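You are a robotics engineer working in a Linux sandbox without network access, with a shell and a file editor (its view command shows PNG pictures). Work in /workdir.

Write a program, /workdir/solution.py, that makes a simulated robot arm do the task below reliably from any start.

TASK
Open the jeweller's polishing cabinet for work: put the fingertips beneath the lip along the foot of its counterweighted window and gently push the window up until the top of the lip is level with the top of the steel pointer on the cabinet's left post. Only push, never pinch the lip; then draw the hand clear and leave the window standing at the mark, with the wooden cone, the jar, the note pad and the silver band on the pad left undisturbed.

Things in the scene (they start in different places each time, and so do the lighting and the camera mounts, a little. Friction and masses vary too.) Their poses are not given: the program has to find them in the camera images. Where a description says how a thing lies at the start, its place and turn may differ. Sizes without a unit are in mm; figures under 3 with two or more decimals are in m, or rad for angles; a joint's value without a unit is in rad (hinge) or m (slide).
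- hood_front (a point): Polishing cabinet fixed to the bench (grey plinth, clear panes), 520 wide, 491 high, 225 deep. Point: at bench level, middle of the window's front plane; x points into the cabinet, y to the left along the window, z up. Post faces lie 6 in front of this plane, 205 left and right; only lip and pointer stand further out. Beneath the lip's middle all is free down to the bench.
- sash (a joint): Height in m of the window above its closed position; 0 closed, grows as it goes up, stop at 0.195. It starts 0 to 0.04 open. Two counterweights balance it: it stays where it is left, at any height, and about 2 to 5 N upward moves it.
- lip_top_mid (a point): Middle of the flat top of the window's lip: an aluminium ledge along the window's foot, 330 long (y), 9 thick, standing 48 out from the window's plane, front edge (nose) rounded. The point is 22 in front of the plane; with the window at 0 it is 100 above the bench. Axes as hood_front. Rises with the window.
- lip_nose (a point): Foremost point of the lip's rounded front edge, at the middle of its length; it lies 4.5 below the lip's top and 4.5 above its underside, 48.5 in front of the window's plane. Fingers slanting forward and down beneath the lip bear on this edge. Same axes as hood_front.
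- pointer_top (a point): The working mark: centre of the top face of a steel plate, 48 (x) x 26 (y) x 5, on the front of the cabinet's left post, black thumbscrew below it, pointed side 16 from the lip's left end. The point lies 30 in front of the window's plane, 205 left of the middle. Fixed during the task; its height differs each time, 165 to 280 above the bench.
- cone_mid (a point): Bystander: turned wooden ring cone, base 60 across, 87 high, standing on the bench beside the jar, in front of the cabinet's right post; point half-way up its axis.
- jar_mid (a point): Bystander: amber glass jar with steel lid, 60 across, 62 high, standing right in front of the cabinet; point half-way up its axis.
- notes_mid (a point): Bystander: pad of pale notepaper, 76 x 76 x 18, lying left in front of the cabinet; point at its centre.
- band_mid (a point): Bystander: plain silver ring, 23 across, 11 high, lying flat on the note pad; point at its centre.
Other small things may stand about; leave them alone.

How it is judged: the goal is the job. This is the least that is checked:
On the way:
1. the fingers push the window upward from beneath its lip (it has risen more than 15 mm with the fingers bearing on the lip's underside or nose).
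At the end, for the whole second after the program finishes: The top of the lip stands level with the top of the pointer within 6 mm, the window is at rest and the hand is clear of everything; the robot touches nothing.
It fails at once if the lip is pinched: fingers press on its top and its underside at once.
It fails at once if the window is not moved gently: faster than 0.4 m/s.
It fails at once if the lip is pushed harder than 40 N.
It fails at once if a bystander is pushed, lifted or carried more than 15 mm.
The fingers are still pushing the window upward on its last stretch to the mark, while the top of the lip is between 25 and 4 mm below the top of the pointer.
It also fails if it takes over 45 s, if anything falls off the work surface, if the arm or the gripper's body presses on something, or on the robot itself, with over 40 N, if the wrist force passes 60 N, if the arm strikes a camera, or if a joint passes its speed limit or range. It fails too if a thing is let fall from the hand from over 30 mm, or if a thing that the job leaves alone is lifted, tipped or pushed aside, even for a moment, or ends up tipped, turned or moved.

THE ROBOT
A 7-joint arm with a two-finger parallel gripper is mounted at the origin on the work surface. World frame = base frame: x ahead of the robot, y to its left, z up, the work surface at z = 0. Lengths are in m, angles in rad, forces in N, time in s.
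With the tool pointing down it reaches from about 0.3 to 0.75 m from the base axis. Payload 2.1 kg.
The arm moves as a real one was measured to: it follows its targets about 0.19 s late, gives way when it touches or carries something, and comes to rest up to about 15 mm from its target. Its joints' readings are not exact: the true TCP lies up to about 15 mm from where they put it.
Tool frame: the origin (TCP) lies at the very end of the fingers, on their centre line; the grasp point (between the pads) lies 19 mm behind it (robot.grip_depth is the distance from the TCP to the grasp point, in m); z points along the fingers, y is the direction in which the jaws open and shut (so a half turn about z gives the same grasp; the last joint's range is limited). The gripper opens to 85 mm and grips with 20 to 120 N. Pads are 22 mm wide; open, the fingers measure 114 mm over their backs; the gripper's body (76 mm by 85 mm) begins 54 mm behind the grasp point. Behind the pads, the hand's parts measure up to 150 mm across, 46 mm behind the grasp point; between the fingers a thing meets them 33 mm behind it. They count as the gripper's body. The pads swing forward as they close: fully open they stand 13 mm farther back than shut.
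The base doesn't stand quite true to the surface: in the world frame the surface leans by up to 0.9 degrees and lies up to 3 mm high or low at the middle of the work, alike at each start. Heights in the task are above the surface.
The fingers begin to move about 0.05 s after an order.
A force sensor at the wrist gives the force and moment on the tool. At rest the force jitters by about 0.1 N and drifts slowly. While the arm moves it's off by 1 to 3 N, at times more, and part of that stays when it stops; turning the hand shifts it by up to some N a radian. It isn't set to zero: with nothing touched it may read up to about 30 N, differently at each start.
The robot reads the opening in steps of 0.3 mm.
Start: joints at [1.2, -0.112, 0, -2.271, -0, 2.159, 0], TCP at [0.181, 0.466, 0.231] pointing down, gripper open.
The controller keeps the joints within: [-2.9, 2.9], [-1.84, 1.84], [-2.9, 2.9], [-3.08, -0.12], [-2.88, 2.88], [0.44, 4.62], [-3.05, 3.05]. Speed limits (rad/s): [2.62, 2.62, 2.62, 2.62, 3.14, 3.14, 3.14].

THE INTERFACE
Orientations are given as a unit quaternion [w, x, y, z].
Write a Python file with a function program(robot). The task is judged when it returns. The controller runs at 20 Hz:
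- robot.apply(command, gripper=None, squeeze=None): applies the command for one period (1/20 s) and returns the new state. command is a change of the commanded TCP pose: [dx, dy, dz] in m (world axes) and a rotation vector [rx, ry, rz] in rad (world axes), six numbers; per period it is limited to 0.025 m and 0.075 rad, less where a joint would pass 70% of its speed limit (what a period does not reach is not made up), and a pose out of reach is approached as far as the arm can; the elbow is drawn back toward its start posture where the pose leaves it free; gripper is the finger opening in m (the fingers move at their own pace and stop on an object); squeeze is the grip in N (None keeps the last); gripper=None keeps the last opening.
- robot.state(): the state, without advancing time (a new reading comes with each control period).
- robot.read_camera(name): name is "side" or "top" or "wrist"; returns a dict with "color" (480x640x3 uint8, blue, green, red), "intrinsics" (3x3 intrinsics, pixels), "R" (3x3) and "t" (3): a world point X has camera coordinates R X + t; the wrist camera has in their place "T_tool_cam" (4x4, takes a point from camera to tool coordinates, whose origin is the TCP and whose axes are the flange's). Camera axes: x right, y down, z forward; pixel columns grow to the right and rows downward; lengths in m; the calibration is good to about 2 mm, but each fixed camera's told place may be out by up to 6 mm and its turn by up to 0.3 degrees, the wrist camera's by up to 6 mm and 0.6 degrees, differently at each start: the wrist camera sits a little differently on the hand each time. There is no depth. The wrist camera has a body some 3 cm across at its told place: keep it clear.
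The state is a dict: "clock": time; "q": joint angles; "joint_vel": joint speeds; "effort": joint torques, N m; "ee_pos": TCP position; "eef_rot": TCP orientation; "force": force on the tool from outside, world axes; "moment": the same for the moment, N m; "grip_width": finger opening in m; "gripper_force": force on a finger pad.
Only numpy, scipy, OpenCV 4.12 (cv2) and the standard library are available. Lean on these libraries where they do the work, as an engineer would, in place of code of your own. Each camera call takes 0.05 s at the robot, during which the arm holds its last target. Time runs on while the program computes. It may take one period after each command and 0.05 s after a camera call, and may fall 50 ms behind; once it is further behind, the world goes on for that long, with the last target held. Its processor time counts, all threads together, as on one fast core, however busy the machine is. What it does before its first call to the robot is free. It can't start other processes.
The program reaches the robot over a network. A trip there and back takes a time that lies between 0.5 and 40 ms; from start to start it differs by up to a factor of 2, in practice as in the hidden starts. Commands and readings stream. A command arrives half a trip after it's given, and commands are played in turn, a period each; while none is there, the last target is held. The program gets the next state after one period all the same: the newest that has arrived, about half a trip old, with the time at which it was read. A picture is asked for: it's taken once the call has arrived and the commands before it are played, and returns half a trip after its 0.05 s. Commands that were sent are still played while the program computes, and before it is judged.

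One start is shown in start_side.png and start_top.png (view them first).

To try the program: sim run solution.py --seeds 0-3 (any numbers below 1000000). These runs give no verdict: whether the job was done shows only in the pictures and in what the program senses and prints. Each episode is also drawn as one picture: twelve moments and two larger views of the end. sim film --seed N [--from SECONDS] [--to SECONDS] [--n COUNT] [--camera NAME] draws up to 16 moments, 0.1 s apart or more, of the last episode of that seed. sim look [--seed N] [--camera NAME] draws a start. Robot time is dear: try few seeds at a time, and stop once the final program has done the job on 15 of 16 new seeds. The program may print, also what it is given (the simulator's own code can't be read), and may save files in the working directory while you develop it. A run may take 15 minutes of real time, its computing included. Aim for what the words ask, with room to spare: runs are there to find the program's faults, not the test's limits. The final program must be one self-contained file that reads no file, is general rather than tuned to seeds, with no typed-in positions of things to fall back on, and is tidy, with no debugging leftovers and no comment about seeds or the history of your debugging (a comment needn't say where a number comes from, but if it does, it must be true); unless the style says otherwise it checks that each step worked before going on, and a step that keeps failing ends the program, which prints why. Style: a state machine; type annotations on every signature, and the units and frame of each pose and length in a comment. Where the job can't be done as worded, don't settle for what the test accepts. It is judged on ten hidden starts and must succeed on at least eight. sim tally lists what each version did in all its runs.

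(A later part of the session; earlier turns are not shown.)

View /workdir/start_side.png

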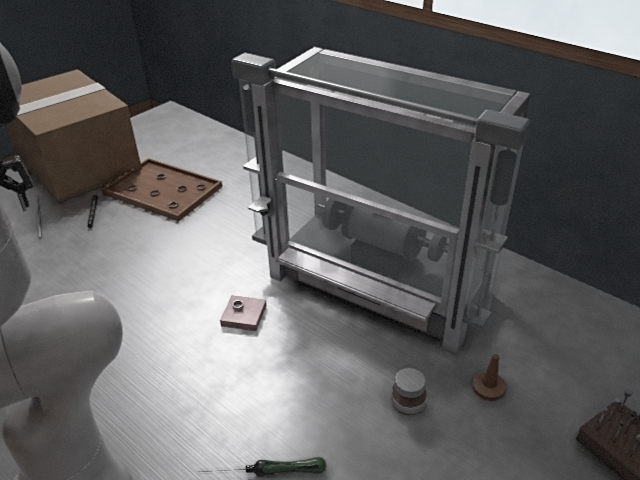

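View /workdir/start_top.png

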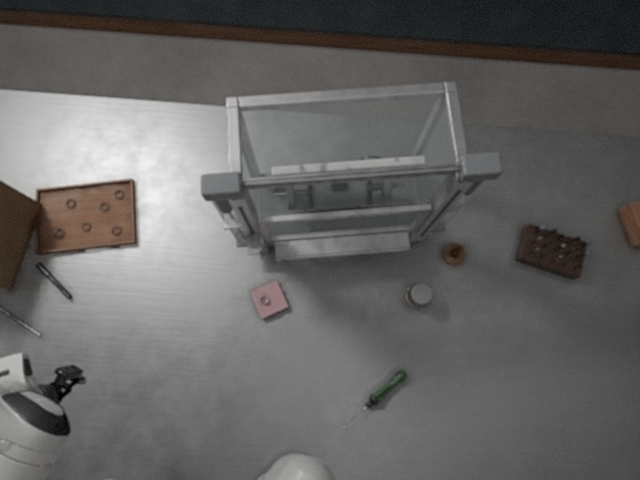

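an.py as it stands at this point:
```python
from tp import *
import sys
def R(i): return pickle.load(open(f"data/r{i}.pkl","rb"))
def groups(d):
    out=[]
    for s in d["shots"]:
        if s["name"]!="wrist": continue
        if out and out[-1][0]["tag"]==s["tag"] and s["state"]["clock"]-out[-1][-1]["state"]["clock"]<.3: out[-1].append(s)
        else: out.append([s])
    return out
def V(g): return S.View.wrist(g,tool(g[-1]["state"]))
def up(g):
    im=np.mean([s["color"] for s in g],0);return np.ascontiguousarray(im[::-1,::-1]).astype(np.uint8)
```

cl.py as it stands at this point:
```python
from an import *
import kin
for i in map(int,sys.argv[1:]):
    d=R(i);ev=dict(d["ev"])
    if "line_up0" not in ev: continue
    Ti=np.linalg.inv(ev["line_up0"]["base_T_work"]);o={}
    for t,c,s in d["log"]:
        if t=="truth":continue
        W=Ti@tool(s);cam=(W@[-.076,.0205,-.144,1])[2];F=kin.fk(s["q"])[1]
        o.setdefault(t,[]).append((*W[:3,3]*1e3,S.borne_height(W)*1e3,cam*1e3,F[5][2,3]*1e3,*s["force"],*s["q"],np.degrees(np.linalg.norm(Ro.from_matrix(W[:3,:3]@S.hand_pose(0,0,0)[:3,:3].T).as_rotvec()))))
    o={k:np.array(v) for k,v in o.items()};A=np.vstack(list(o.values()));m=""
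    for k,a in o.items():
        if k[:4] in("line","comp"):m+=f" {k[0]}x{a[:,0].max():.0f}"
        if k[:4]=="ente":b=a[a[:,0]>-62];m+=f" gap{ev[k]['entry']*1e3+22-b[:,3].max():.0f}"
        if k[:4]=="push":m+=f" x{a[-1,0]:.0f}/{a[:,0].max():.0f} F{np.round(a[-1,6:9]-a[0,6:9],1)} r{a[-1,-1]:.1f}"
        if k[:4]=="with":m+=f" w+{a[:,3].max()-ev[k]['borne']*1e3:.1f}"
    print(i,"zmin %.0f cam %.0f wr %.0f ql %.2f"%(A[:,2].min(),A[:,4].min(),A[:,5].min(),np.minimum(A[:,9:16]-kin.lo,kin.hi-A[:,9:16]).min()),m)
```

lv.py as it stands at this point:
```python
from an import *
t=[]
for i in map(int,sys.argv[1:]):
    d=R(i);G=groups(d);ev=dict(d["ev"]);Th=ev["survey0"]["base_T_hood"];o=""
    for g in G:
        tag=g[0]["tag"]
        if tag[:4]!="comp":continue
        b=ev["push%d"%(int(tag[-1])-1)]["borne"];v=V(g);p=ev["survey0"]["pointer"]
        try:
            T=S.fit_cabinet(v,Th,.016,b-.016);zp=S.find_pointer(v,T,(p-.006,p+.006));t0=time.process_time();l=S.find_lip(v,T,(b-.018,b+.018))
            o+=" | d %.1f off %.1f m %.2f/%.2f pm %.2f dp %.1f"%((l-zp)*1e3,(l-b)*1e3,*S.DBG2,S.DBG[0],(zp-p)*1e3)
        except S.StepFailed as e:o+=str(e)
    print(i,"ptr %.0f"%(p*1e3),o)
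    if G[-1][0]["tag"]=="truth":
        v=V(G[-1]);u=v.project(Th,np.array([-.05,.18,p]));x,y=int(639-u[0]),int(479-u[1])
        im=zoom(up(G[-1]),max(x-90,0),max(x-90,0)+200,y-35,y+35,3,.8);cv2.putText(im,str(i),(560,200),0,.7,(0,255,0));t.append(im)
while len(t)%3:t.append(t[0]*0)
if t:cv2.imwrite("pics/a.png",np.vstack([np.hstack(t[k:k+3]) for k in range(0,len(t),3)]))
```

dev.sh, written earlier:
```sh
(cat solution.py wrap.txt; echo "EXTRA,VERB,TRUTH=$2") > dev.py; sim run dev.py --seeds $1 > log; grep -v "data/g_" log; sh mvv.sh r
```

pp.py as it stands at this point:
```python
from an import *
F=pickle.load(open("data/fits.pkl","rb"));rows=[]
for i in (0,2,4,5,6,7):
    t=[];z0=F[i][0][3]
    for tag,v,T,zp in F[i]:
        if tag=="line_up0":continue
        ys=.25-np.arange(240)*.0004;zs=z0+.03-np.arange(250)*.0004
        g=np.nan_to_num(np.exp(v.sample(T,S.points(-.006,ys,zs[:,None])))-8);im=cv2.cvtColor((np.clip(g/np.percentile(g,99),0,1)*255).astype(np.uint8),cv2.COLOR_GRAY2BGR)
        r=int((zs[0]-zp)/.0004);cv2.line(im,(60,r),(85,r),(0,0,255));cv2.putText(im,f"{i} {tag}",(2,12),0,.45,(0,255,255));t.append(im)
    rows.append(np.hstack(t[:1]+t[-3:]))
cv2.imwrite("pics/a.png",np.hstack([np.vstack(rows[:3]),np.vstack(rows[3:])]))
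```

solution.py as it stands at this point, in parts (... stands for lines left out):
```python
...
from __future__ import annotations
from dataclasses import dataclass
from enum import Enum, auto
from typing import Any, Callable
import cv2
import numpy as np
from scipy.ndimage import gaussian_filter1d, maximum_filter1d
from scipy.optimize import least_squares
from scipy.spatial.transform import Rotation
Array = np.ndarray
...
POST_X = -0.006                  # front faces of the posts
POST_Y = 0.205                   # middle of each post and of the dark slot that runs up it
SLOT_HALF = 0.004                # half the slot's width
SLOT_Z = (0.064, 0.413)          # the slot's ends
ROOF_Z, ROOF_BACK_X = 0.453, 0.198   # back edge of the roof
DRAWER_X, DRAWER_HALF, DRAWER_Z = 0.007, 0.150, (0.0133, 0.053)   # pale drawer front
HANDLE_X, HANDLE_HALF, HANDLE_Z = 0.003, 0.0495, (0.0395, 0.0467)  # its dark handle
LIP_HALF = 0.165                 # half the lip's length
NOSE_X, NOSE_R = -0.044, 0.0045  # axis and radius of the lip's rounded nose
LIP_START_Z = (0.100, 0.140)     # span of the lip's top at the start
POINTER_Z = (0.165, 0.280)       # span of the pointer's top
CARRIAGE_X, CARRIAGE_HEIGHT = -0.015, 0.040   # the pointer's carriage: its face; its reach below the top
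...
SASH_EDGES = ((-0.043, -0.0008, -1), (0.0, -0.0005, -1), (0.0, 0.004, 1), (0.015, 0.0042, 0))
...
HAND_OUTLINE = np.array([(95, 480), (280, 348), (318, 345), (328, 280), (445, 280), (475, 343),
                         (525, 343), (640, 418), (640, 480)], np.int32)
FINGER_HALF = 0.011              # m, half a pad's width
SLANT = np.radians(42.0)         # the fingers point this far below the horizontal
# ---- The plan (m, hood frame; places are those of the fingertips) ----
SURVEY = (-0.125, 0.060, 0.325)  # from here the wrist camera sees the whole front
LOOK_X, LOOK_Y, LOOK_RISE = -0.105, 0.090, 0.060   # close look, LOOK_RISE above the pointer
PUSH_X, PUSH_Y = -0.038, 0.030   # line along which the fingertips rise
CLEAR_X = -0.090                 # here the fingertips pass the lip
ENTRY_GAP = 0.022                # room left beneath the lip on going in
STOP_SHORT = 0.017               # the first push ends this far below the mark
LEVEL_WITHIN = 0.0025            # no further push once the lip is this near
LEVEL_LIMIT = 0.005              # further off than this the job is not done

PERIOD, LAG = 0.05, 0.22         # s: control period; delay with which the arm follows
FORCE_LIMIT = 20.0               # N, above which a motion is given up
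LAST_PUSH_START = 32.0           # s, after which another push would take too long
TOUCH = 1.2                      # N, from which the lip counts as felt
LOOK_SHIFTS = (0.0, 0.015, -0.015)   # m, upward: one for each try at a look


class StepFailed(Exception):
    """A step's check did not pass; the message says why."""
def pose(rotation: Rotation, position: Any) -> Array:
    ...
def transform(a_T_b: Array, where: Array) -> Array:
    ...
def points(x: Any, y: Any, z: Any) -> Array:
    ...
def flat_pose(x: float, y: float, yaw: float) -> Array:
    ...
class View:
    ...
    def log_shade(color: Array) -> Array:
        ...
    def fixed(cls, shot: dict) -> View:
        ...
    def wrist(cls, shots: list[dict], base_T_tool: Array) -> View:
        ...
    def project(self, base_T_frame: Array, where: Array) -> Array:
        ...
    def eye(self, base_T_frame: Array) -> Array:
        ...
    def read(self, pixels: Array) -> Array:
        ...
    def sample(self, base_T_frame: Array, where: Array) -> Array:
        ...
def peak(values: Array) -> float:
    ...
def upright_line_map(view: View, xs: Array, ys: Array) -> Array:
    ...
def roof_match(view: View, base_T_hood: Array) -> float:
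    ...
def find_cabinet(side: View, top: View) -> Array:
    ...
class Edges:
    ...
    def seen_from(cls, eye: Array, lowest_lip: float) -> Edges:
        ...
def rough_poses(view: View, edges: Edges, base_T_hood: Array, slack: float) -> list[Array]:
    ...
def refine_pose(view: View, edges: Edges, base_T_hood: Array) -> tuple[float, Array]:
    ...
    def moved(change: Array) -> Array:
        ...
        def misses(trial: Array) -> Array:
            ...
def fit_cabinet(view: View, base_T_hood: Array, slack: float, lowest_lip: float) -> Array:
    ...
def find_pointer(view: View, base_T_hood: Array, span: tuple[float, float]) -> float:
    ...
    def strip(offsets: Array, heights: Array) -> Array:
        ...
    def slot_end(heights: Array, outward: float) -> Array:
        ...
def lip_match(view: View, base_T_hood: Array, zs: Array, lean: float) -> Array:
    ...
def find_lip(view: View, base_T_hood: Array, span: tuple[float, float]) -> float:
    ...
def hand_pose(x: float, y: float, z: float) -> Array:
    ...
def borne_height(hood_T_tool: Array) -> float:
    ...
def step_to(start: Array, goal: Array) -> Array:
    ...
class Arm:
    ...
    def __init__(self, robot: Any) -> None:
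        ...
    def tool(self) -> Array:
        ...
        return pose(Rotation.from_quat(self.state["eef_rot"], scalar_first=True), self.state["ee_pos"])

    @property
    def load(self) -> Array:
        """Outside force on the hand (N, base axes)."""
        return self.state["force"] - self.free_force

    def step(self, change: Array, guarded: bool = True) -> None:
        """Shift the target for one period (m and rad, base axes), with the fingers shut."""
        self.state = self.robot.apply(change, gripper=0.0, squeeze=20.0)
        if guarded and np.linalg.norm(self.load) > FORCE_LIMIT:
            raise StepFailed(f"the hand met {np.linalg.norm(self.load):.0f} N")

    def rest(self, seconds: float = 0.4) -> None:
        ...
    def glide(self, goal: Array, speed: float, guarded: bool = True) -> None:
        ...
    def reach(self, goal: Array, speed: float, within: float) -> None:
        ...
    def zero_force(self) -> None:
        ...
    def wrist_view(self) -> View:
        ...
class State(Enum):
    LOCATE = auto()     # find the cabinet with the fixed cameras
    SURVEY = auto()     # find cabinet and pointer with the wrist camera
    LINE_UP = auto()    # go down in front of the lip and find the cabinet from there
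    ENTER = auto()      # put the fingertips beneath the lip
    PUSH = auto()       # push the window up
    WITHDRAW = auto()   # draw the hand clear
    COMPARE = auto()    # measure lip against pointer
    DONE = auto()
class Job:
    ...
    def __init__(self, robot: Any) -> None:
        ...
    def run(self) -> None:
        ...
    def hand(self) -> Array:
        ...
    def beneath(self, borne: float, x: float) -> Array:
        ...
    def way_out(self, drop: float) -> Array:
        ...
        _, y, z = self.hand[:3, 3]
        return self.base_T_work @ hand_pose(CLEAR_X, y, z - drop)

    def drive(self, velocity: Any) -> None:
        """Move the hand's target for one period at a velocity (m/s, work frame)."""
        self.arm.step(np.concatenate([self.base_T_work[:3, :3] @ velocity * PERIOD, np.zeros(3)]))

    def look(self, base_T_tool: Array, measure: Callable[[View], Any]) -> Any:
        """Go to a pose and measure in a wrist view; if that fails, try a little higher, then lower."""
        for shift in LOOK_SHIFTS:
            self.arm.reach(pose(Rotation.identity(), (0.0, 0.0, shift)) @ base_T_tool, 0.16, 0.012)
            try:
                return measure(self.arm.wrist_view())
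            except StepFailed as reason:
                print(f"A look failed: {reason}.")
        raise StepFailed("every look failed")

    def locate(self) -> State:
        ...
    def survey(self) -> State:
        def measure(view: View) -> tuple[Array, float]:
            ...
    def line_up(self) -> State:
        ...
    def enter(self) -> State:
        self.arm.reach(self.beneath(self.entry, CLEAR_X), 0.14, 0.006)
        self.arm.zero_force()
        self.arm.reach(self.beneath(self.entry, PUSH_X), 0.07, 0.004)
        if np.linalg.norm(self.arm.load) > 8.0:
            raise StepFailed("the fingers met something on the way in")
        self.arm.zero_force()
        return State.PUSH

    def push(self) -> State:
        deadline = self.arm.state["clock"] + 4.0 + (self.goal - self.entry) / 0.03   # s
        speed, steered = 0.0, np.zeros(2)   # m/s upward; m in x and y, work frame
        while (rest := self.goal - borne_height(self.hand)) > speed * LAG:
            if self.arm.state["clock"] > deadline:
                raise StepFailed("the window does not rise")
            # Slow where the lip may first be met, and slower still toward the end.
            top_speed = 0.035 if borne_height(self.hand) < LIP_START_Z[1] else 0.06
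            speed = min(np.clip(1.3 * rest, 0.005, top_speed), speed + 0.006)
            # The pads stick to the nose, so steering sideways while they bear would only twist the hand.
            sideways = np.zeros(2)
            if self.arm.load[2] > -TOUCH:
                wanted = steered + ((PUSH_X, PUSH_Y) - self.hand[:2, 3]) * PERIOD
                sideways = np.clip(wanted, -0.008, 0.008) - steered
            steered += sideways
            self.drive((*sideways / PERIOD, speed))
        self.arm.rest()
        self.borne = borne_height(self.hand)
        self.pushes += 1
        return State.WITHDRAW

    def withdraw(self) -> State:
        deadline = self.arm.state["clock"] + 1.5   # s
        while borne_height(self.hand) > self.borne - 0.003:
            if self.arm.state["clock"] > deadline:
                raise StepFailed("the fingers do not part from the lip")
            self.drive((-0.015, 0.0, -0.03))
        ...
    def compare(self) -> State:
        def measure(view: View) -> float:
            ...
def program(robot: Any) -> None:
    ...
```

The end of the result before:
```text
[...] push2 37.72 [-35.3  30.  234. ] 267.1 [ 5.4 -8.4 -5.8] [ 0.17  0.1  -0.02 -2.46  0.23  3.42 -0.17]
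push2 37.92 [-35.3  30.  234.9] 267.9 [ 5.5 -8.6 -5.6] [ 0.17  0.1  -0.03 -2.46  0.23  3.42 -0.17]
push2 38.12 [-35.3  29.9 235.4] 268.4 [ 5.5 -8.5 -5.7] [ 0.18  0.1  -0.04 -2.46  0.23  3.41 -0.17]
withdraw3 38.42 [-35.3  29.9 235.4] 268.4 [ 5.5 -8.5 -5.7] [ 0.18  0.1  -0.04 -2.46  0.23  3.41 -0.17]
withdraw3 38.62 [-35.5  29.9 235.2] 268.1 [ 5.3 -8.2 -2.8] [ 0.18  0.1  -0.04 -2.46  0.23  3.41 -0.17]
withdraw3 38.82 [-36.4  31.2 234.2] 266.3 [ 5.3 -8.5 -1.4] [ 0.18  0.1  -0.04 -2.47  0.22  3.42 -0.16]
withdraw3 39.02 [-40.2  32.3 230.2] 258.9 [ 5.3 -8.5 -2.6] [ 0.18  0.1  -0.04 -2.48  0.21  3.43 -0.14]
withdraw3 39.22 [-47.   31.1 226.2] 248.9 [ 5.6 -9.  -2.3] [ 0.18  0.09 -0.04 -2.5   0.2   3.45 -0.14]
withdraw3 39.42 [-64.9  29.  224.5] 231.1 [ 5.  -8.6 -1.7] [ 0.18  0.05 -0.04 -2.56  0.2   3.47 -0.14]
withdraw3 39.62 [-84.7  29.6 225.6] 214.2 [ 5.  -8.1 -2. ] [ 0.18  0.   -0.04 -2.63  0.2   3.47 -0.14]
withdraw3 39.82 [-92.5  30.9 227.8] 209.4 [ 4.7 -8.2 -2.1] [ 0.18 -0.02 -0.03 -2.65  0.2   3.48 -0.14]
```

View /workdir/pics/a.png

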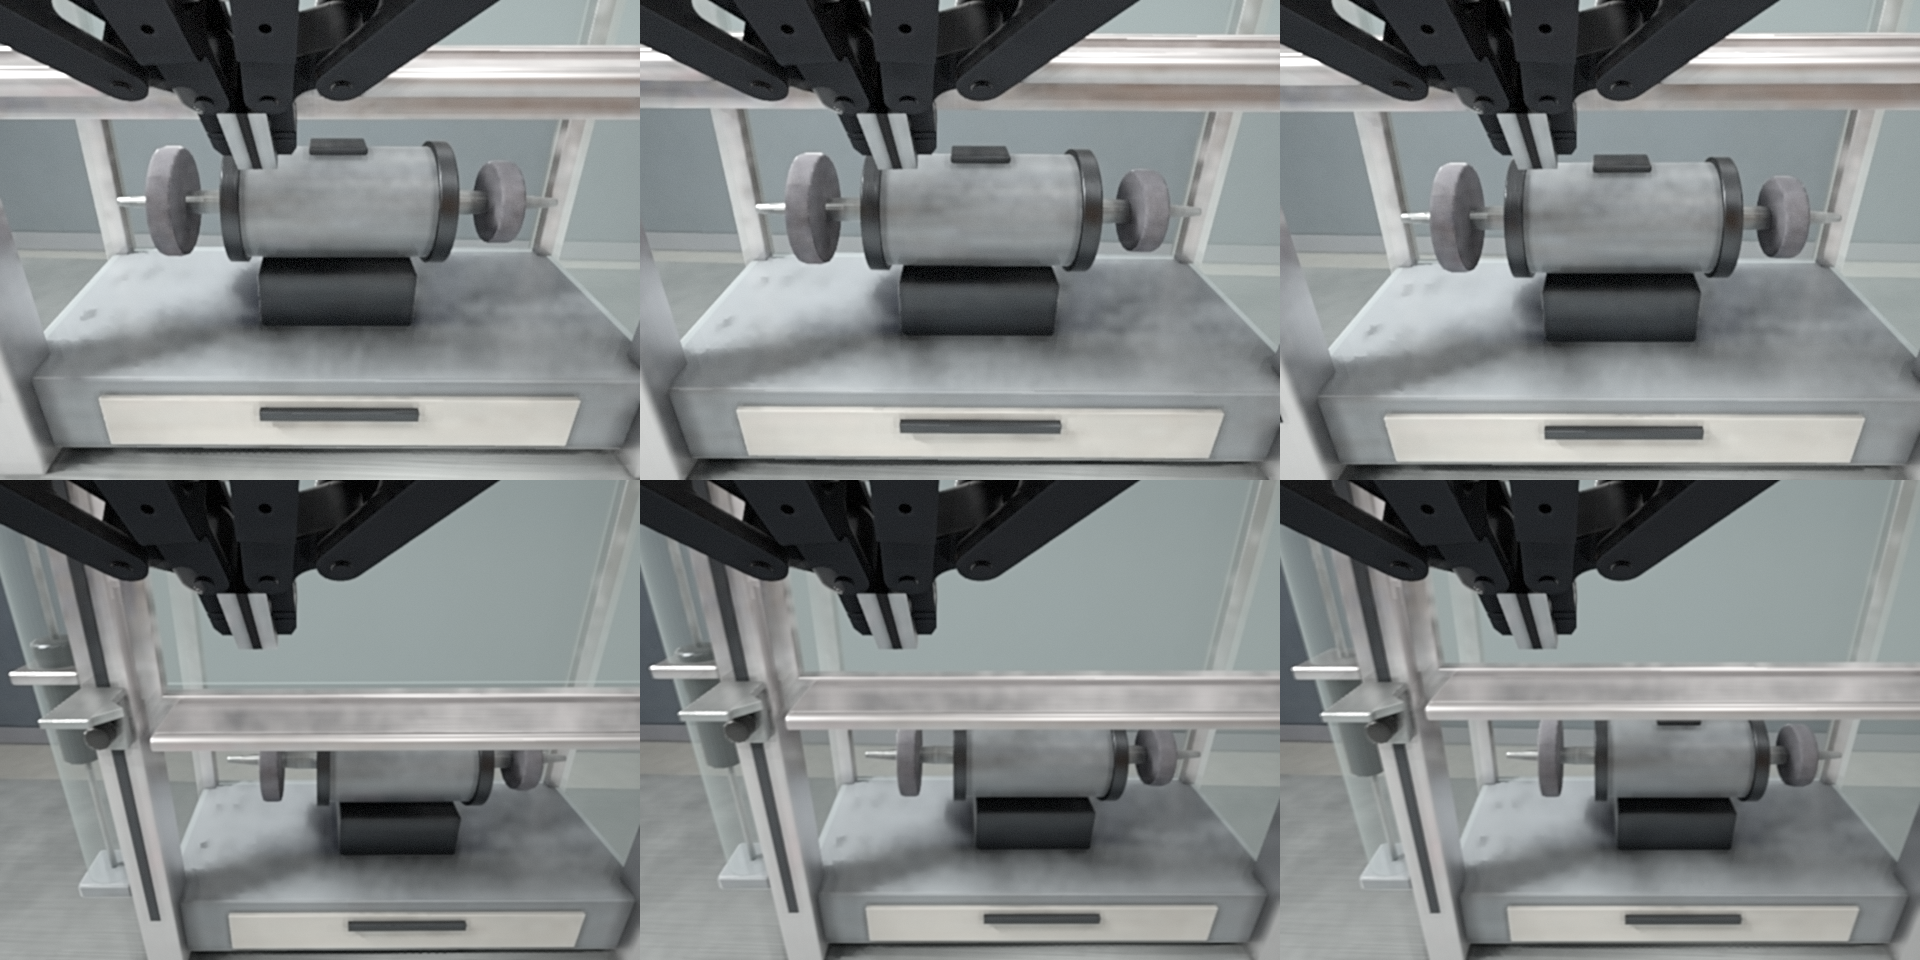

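```bash
cd /workdir; python3 - <<'E'
from an import *
for i in (0,2,3,6,11,1,4,5,7,12,101):
    d=R(i);ev=dict(d["ev"]);Ti=np.linalg.inv(ev["line_up0"]["base_T_work"])
    for n in(1,2):
        if f"push{n}" not in ev:continue
        f0=[s for t,c,s in d["log"] if t==f"enter{n}"][-1]["force"];b=ev[f"push{n-1}"]["borne"];run=[];pre=[];post=[];c0=None
        for t,c,s in d["log"]:
            if t!=f"push{n}":continue
            W=tool(s);h=S.borne_height(Ti@W);l=s["force"]-f0;p=max(-l[2],-l@W[:3,0])
            if h<b-.004:pre.append(p)
            if c0 is None:
                run=run+[h] if p>1.2 else []
                if len(run)==4:c0=np.mean(run[:2])
            else:post.append(p)
        print(i,n,"contact-b %.1f  max before %.1f  min after %.1f"%((c0-b)*1e3,max(pre),min(post)))
E
```

```text
0 1 contact-b 1.8  max before 0.6  min after 2.6
2 1 contact-b 0.4  max before 0.4  min after 3.6
3 1 contact-b -0.2  max before 0.8  min after 3.3
6 1 contact-b 0.2  max before 0.5  min after 2.6
11 1 contact-b -0.9  max before 0.1  min after 2.6
1 1 contact-b -0.1  max before 0.1  min after 2.5
4 1 contact-b 3.2  max before 0.7  min after 3.0
5 1 contact-b 0.8  max before 0.6  min after 3.8
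7 1 contact-b 1.1  max before 0.2  min after 2.7
12 1 contact-b -0.1  max before 0.7  min after 3.6
101 1 contact-b 5.8  max before 0.4  min after 2.2
101 2 contact-b -0.5  max before 0.2  min after 1.7
```

```bash
cd /workdir; python3 - <<'E'
from an import *
for i in (4,0):
    d=R(i);ev=dict(d["ev"]);Ti=np.linalg.inv(ev["line_up0"]["base_T_work"]);n=1
    f0=[s for t,c,s in d["log"] if t==f"enter{n}"][-1]["force"];b=ev[f"push{n-1}"]["borne"]
    for t,c,s in d["log"]:
        if t!=f"push{n}":continue
        W=tool(s);h=S.borne_height(Ti@W);l=s["force"]-f0
        if -.006<h-b<.007:print(i,"%.1f"%((h-b)*1e3),l.round(1),"%.1f"%(-l@W[:3,0]))
E
```

```text
4 -4.4 [ 0.5  0.6 -0.2] -0.2
4 -1.1 [ 0.4 -0.2  0. ] -0.3
4 1.0 [-0.3 -0.2 -0.9] 0.8
4 2.3 [-0.1 -0.1 -1.1] 0.8
4 3.0 [ 1.   0.1 -4.9] 3.0
4 3.4 [ 0.2 -0.1 -2.2] 1.5
4 3.8 [ 0.7 -0.1 -4.4] 2.8
4 4.3 [ 0.6 -0.2 -3.2] 1.9
4 4.8 [ 0.6 -0.2 -3.6] 2.2
4 5.6 [ 0.2 -0.1 -3.9] 2.7
4 6.4 [ 0.3 -0.3 -3.5] 2.4
0 -3.1 [0.7 0.1 0.2] -0.6
0 -0.3 [ 0.2 -0.4 -0.1] -0.1
0 1.0 [-0.   0.1 -0.2] 0.1
0 1.7 [ 0.5 -0.5 -4.3] 2.9
0 1.9 [ 0.1 -0.2 -1.7] 1.2
0 2.1 [ 0.5 -0.3 -3. ] 1.9
0 2.1 [ 0.6 -0.3 -2.8] 1.8
0 2.2 [ 0.4 -0.2 -3. ] 1.9
0 2.3 [ 0.2 -0.3 -3. ] 2.1
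0 2.5 [ 0.3 -0.4 -3.1] 2.1
0 2.8 [ 0.5 -0.2 -3.1] 2.0
0 3.2 [ 0.3 -0.2 -3.2] 2.2
0 3.7 [ 0.4 -0.2 -3.1] 2.1
0 4.2 [ 0.2 -0.4 -3.1] 2.1
0 4.9 [ 0.4 -0.4 -3. ] 2.0
0 5.5 [ 0.2 -0.5 -2.6] 1.8
0 6.1 [ 0.1 -0.6 -2.9] 2.1
0 6.7 [ 0.3 -0.5 -2.8] 1.8
```

```bash
cd /workdir; python3 - <<'E'
s=open("solution.py").read()
def rep(a,b):
    global s
    assert a in s,a
    s=s.replace(a,b)
def between(a,b,new):
    global s
    i=s.index(a);j=s.index(b,i);s=s[:i]+new+s[j:]
between("    def push(self)","        self.arm.rest()\n        self.borne",'''    def push(self) -> State:
        deadline = self.arm.state["clock"] + 5.0 + (self.goal - self.entry) / 0.03   # s
        speed, steered = 0.0, np.zeros(2)   # m/s upward; m in x and y, work frame
        free_height, felt_for, met = self.entry, 0, False   # m, work frame; periods; lip found
        while self.goal - (height := borne_height(self.hand)) > speed * LAG:
            if self.arm.state["clock"] > deadline:
                raise StepFailed("the window does not rise")
            free_height, felt_for = (free_height, felt_for + 1) if self.arm.feels_lip else (height, 0)
            if felt_for >= 4 and not met:
                met = True
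                self.goal += self.reading_shift(free_height) if self.pushes else 0.0
            # Slow where the lip may be met, and slower still toward the end.
            top_speed = 0.022 if self.pushes else 0.035 if height < LIP_START_Z[1] else 0.06
            speed = min(np.clip(1.3 * (self.goal - height), 0.006, top_speed), speed + 0.006)
            # The pads stick to the nose, so steering sideways while they bear would only twist the hand.
            sideways = np.zeros(2)
            if not (met or felt_for):
                wanted = steered + ((PUSH_X, PUSH_Y) - self.hand[:2, 3]) * PERIOD
                sideways = np.clip(wanted, -0.008, 0.008) - steered
            steered += sideways
            self.drive((*sideways / PERIOD, speed))
''')
rep('''    def look(self,''','''    def reading_shift(self, met_at: float) -> float:
        """How far (m) the joint readings have shifted since the last push, if the lip is met at a
        borne height (m, work frame); they do so when the elbow takes another posture."""
        shift = met_at - self.borne
        beyond_noise = shift - np.clip(shift, -0.001, 0.001)
        return float(np.clip(beyond_noise, -0.008, 0.005))   # less upward: too high cannot be undone

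    def look(self,''')
rep('''    def step(self, change''','''    @property
    def feels_lip(self) -> bool:
        """Whether something bears on the fingers, from above or square to their upper side."""
        return bool(max(-self.load[2], -self.load @ self.tool[:3, 0]) > TOUCH)

    def step(self, change''')
rep("CLEAR_X), 0.14, 0.006)","CLEAR_X), 0.16, 0.008)");rep("PUSH_X), 0.07, 0.004)","PUSH_X), 0.07, 0.005)")
rep("LEVEL_WITHIN = 0.0025 ","LEVEL_WITHIN = 0.003  ");rep("LAST_PUSH_START = 32.0","LAST_PUSH_START = 31.5")
open("solution.py","w").write(s)
E
export OMP_NUM_THREADS=1 OPENBLAS_NUM_THREADS=1; sh dev.sh 101,4 0,0,0 ; python3 cl.py 101 4; python3 lv.py 101 4
```

```text
seed 101: ran (32.43 s, 1.27 s of it while the program computed)
  peaks (forces smoothed over 0.04 s; joint_speed as a share of its limit): {'wrist_N': 4.23, 'joint_speed': 0.7}
  printed:
    After push 1 the lip's top is -14.4 mm from the pointer's.
    After push 2 the lip's top is -2.0 mm from the pointer's.
    The window stands at the mark and the hand is clear.
seed 4: ran (28.81 s, 1.34 s of it while the program computed)
  peaks (forces smoothed over 0.04 s; joint_speed as a share of its limit): {'wrist_N': 3.53, 'joint_speed': 0.69}
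  printed:
    After push 1 the lip's top is -19.9 mm from the pointer's.
    After push 2 the lip's top is -0.6 mm from the pointer's.
    The window stands at the mark and the hand is clear.
seed 4 drawn, picture: /workdir/pics/film_44_4.png
seed 101 drawn, picture: /workdir/pics/film_44_101.png
2 run
101 zmin 48 cam 88 wr 209 ql 0.35  lx-87 gap17 x-42/-31 F[ 0.  -0.1 -3. ] r0.2 w+-0.0 cx-92 gap21 x-37/-30 F[ 0.7 -0.2 -3.5] r0.8 w+0.0 cx-94
4 zmin 48 cam 87 wr 291 ql 0.38  lx-92 gap17 x-37/-30 F[-0.3  0.7 -3.2] r0.7 w+0.0 cx-91 gap23 x-33/-31 F[ 0.3  0.4 -3. ] r1.0 w+-0.0 cx-91
101 ptr 265  | d -14.4 off 1.9 m 0.48/0.22 pm 0.83 dp -1.0 | d -2.0 off -5.0 m 0.38/0.14 pm 0.83 dp -0.9
4 ptr 256  | d -19.9 off -3.8 m 0.41/0.20 pm 0.77 dp -0.7 | d -0.6 off -4.1 m 0.36/0.17 pm 0.76 dp -0.7
```

```bash
cd /workdir; md5sum solution.py; sim run solution.py --seeds 200-207 > log2; sim run solution.py --seeds 208-215 > log3; cat log2 log3 | grep -v -e printed -e drawn | sed 's/ (forces smoothed.*limit)//'
python3 - <<'E'
import cv2,glob,numpy as np
w=[];t=[]
for i in range(200,216):
    im=cv2.imread(glob.glob(f"pics/film_*_{i}.png")[0]);a=np.ascontiguousarray(im[675:1125,:600][::-1,::-1])[150:290,10:230].astype(float)
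    a=cv2.resize((np.clip(a/np.percentile(a,99),0,1)**.8*255).astype(np.uint8),None,fx=2,fy=2,interpolation=cv2.INTER_CUBIC);cv2.putText(a,str(i),(380,20),0,.6,(0,255,0));w.append(a)
    t.append(cv2.resize(np.hstack([im[80:225,70:260],im[530:675,970:1160]]),None,fx=1.25,fy=1.25))
g=lambda x:np.vstack([np.hstack(x[k:k+4]) for k in range(0,16,4)])
cv2.imwrite("pics/a.png",g(w));cv2.imwrite("pics/b.png",g(t))
E
```

View /workdir/pics/a.png

View /workdir/pics/b.png

```text
af72e0dfcffc22634af57280ea05c9ea  solution.py
seed 200: ran (28.78 s, 1.27 s of it while the program computed)
  peaks: {'wrist_N': 3.18, 'joint_speed': 0.7}
    After push 1 the lip's top is -23.7 mm from the pointer's.
    After push 2 the lip's top is +0.7 mm from the pointer's.
    The window stands at the mark and the hand is clear.
seed 201: ran (28.32 s, 1.34 s of it while the program computed)
  peaks: {'wrist_N': 3.6, 'joint_speed': 0.32}
    After push 1 the lip's top is -16.6 mm from the pointer's.
    After push 2 the lip's top is +0.0 mm from the pointer's.
    The window stands at the mark and the hand is clear.
seed 202: ran (28.23 s, 1.32 s of it while the program computed)
  peaks: {'wrist_N': 3.85, 'joint_speed': 0.37}
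    After push 1 the lip's top is -12.5 mm from the pointer's.
    After push 2 the lip's top is +0.7 mm from the pointer's.
    The window stands at the mark and the hand is clear.
seed 203: ran (28.4 s, 1.32 s of it while the program computed)
  peaks: {'wrist_N': 3.68, 'joint_speed': 0.71}
    After push 1 the lip's top is -14.9 mm from the pointer's.
    After push 2 the lip's top is +0.0 mm from the pointer's.
    The window stands at the mark and the hand is clear.
seed 204: ran (27.3 s, 1.23 s of it while the program computed)
  peaks: {'wrist_N': 3.97, 'joint_speed': 0.55}
    After push 1 the lip's top is -16.5 mm from the pointer's.
    After push 2 the lip's top is -0.0 mm from the pointer's.
    The window stands at the mark and the hand is clear.
seed 205: ran (28.89 s, 1.22 s of it while the program computed)
  peaks: {'wrist_N': 4.64, 'joint_speed': 0.67}
    After push 1 the lip's top is -24.9 mm from the pointer's.
    After push 2 the lip's top is -0.3 mm from the pointer's.
    The window stands at the mark and the hand is clear.
seed 206: ran (31.18 s, 1.3 s of it while the program computed)
  peaks: {'wrist_N': 4.07, 'joint_speed': 0.7}
    After push 1 the lip's top is -24.4 mm from the pointer's.
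    After push 2 the lip's top is -0.5 mm from the pointer's.
    The window stands at the mark and the hand is clear.
seed 207: ran (29.41 s, 1.23 s of it while the program computed)
  peaks: {'wrist_N': 3.9, 'joint_speed': 0.53}
    After push 1 the lip's top is -24.6 mm from the pointer's.
    After push 2 the lip's top is -0.9 mm from the pointer's.
    The window stands at the mark and the hand is clear.
8 run
seed 208: ran (44.06 s, 1.42 s of it while the program computed)
  peaks: {'wrist_N': 4.92, 'joint_speed': 0.7}
    After push 1 the lip's top is -22.1 mm from the pointer's.
    After push 2 the lip's top is -3.7 mm from the pointer's.
    After push 3 the lip's top is +0.5 mm from the pointer's.
    The window stands at the mark and the hand is clear.
seed 209: ran (29.37 s, 1.2 s of it while the program computed)
  peaks: {'wrist_N': 4.26, 'joint_speed': 0.69}
    After push 1 the lip's top is -16.7 mm from the pointer's.
    After push 2 the lip's top is -0.7 mm from the pointer's.
    The window stands at the mark and the hand is clear.
seed 210: ran (28.36 s, 1.18 s of it while the program computed)
  peaks: {'wrist_N': 4.37, 'joint_speed': 0.7}
    After push 1 the lip's top is -13.7 mm from the pointer's.
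    After push 2 the lip's top is -0.4 mm from the pointer's.
    The window stands at the mark and the hand is clear.
seed 211: ran (30.1 s, 1.18 s of it while the program computed)
  peaks: {'wrist_N': 2.89, 'joint_speed': 0.71}
    After push 1 the lip's top is -23.1 mm from the pointer's.
    After push 2 the lip's top is +0.3 mm from the pointer's.
    The window stands at the mark and the hand is clear.
seed 212: ran (31.09 s, 1.22 s of it while the program computed)
  peaks: {'wrist_N': 2.85, 'joint_speed': 0.65}
    After push 1 the lip's top is -11.8 mm from the pointer's.
    After push 2 the lip's top is -0.5 mm from the pointer's.
    The window stands at the mark and the hand is clear.
seed 213: ran (31.12 s, 1.24 s of it while the program computed)
  peaks: {'wrist_N': 3.09, 'joint_speed': 0.7}
    After push 1 the lip's top is -14.8 mm from the pointer's.
    After push 2 the lip's top is -1.1 mm from the pointer's.
    The window stands at the mark and the hand is clear.
seed 214: ran (31.5 s, 1.27 s of it while the program computed)
  peaks: {'wrist_N': 2.92, 'joint_speed': 0.7}
    After push 1 the lip's top is -22.4 mm from the pointer's.
    After push 2 the lip's top is -0.2 mm from the pointer's.
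    The window stands at the mark and the hand is clear.
seed 215: ran (29.02 s, 1.3 s of it while the program computed)
  peaks: {'wrist_N': 2.8, 'joint_speed': 0.69}
    After push 1 the lip's top is -19.3 mm from the pointer's.
    After push 2 the lip's top is -0.1 mm from the pointer's.
    The window stands at the mark and the hand is clear.
8 run
```

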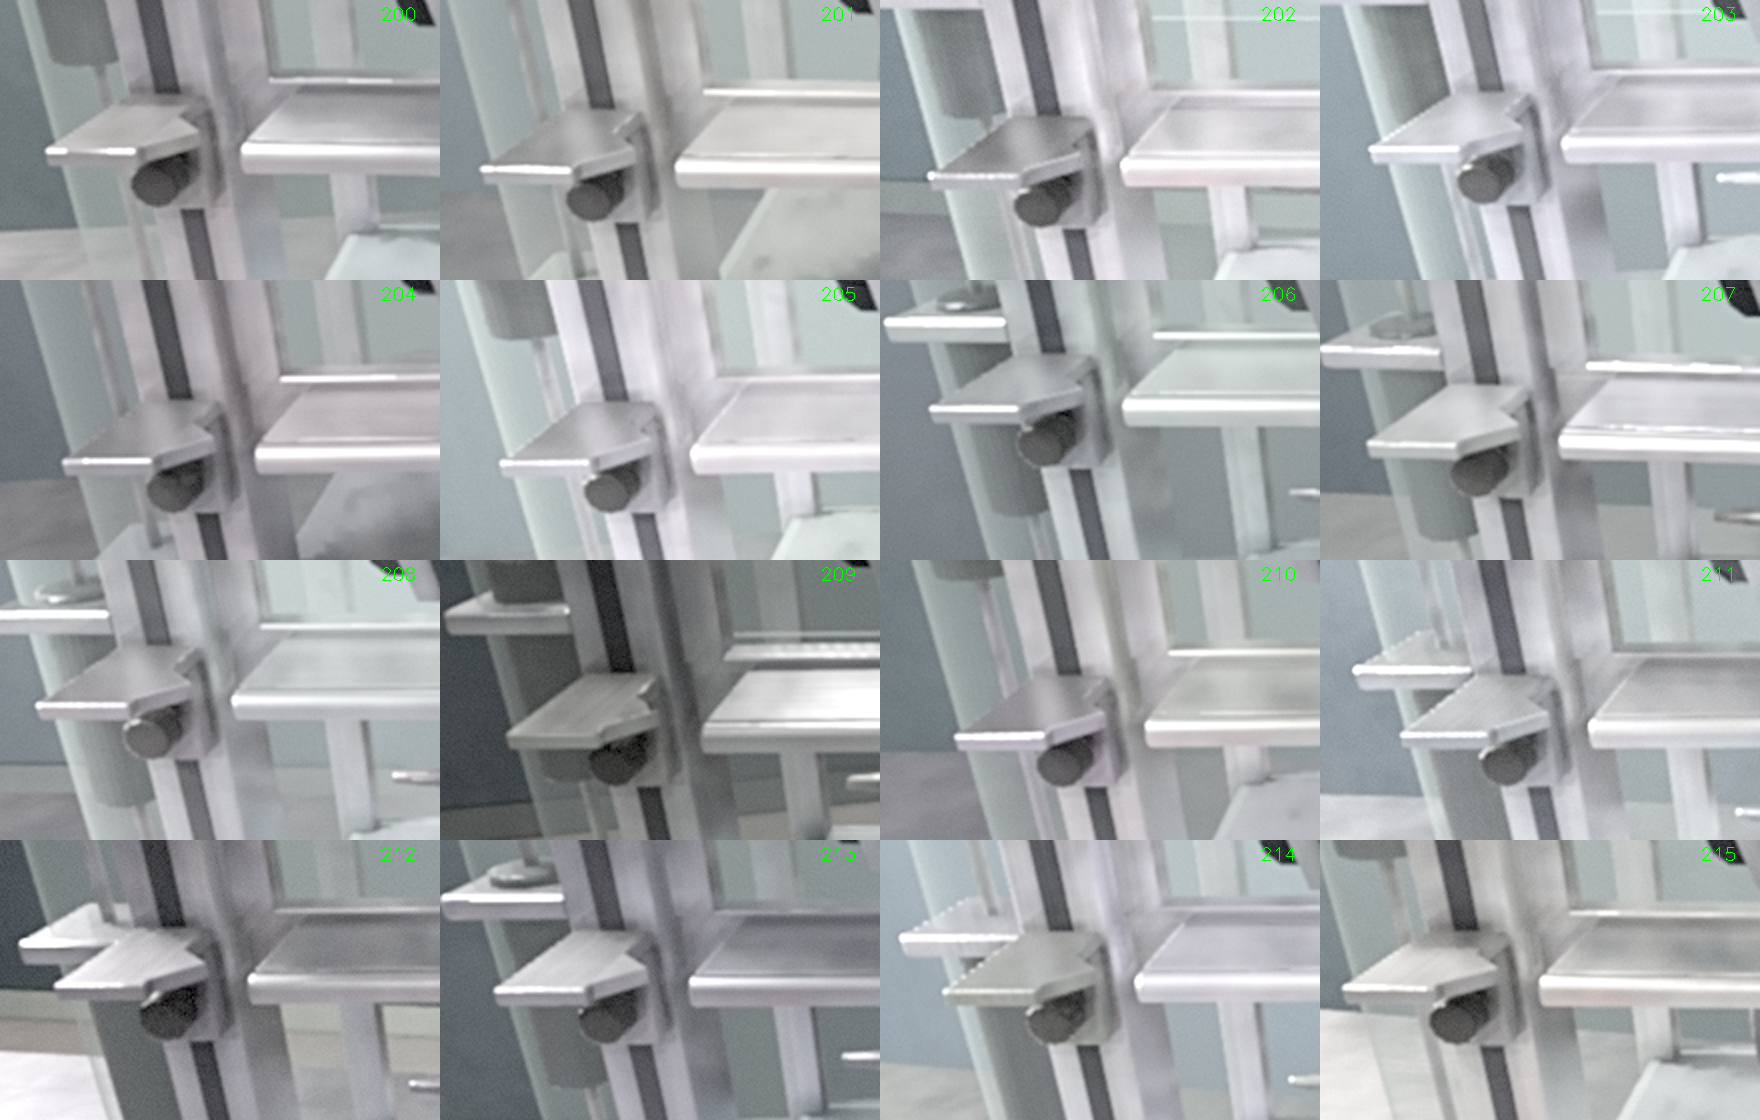

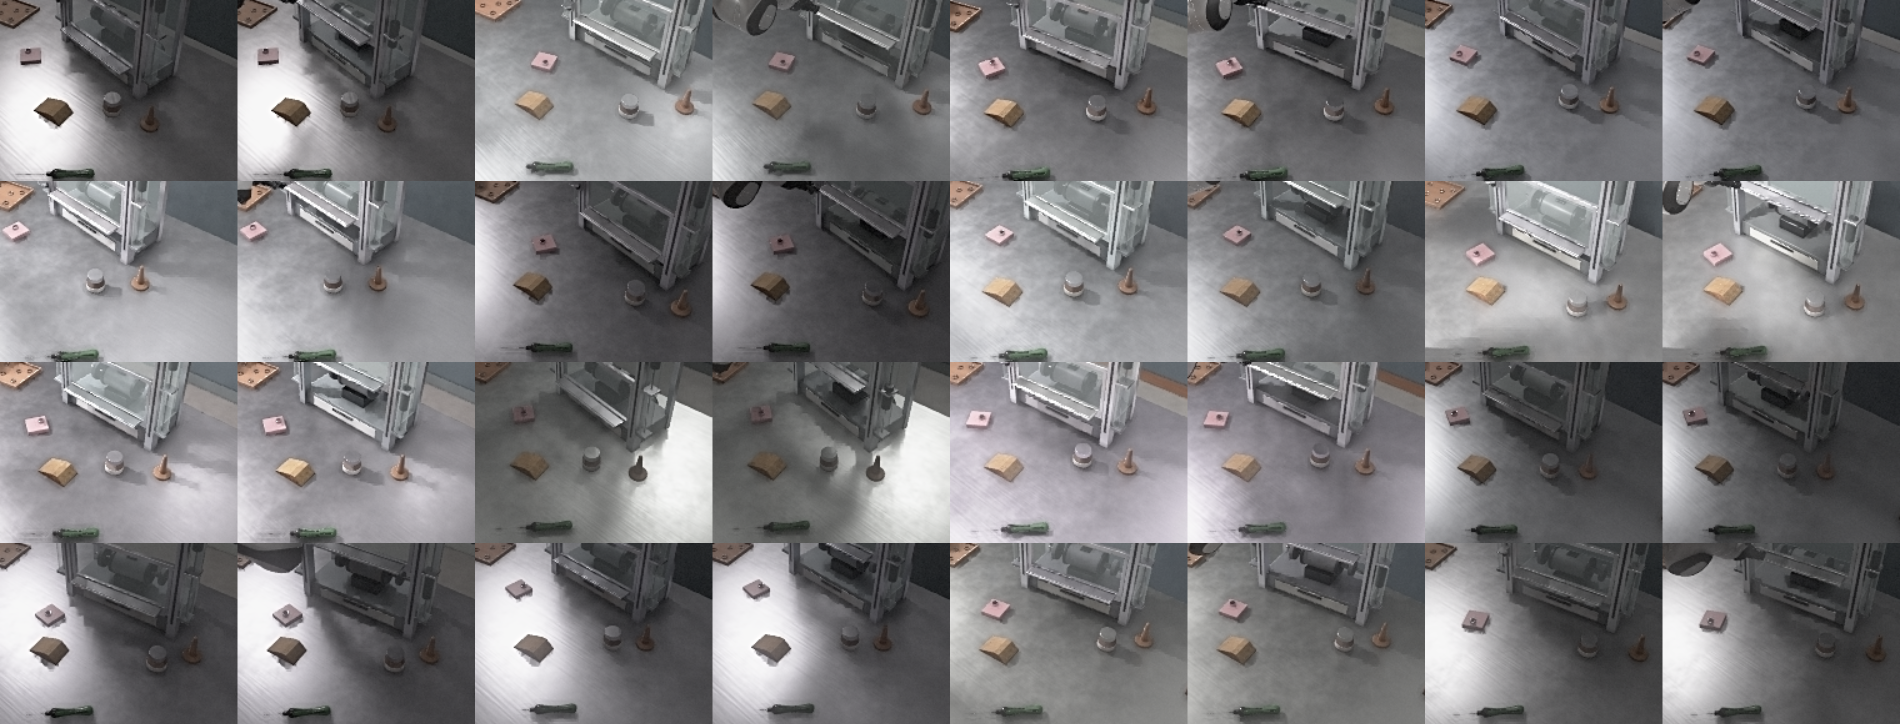

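```bash
cd /workdir; md5sum solution.py; grep -n -i -E "seed|DBG|pickle|open\(" solution.py; python3 - <<'E'
import ast
t=ast.parse(open("/workdir/solution.py").read())
print([f.name for f in ast.walk(t) if isinstance(f,ast.FunctionDef) and (f.returns is None or any(a.annotation is None and a.arg not in("self","cls") for a in f.args.args))])
E
sim tally
```

```text
af72e0dfcffc22634af57280ea05c9ea  solution.py
[]
version 1, grab.py: 2 runs, on seeds 0-1; peak wrist force 0 N, highest fall 0 mm, largest shift of a thing to be left alone 0 mm
version 2, grab.py: 14 runs, on seeds 2-15; peak wrist force 0 N, highest fall 0 mm, largest shift of a thing to be left alone 0 mm
version 3, ex.py: 2 runs, on seeds 11-12; peak wrist force 1 N, highest fall 0 mm, largest shift of a thing to be left alone 0 mm
version 4, dev.py: 2 runs, on seeds 11-12; peak wrist force 4 N, highest fall 0 mm, largest shift of a thing to be left alone 0 mm
version 5, dev.py: 8 runs, on seeds 0-7; peak wrist force 15 N, highest fall 0 mm, largest shift of a thing to be left alone 0 mm
version 6, dev.py: 5 runs, on seeds 1,4-5,7,12; peak wrist force 4 N, highest fall 0 mm, largest shift of a thing to be left alone 0 mm
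version 7, solution.py: 8 runs, on seeds 100-107; peak wrist force 4 N, highest fall 0 mm, largest shift of a thing to be left alone 0 mm
version 8, dev.py: 1 runs, on seeds 101; peak wrist force 4 N, highest fall 0 mm, largest shift of a thing to be left alone 0 mm
version 9, dev.py: 2 runs, on seeds 4,101; peak wrist force 4 N, highest fall 0 mm, largest shift of a thing to be left alone 0 mm
version 10, solution.py as it stands: 16 runs, on seeds 200-215; peak wrist force 5 N, highest fall 0 mm, largest shift of a thing to be left alone 0 mm
```

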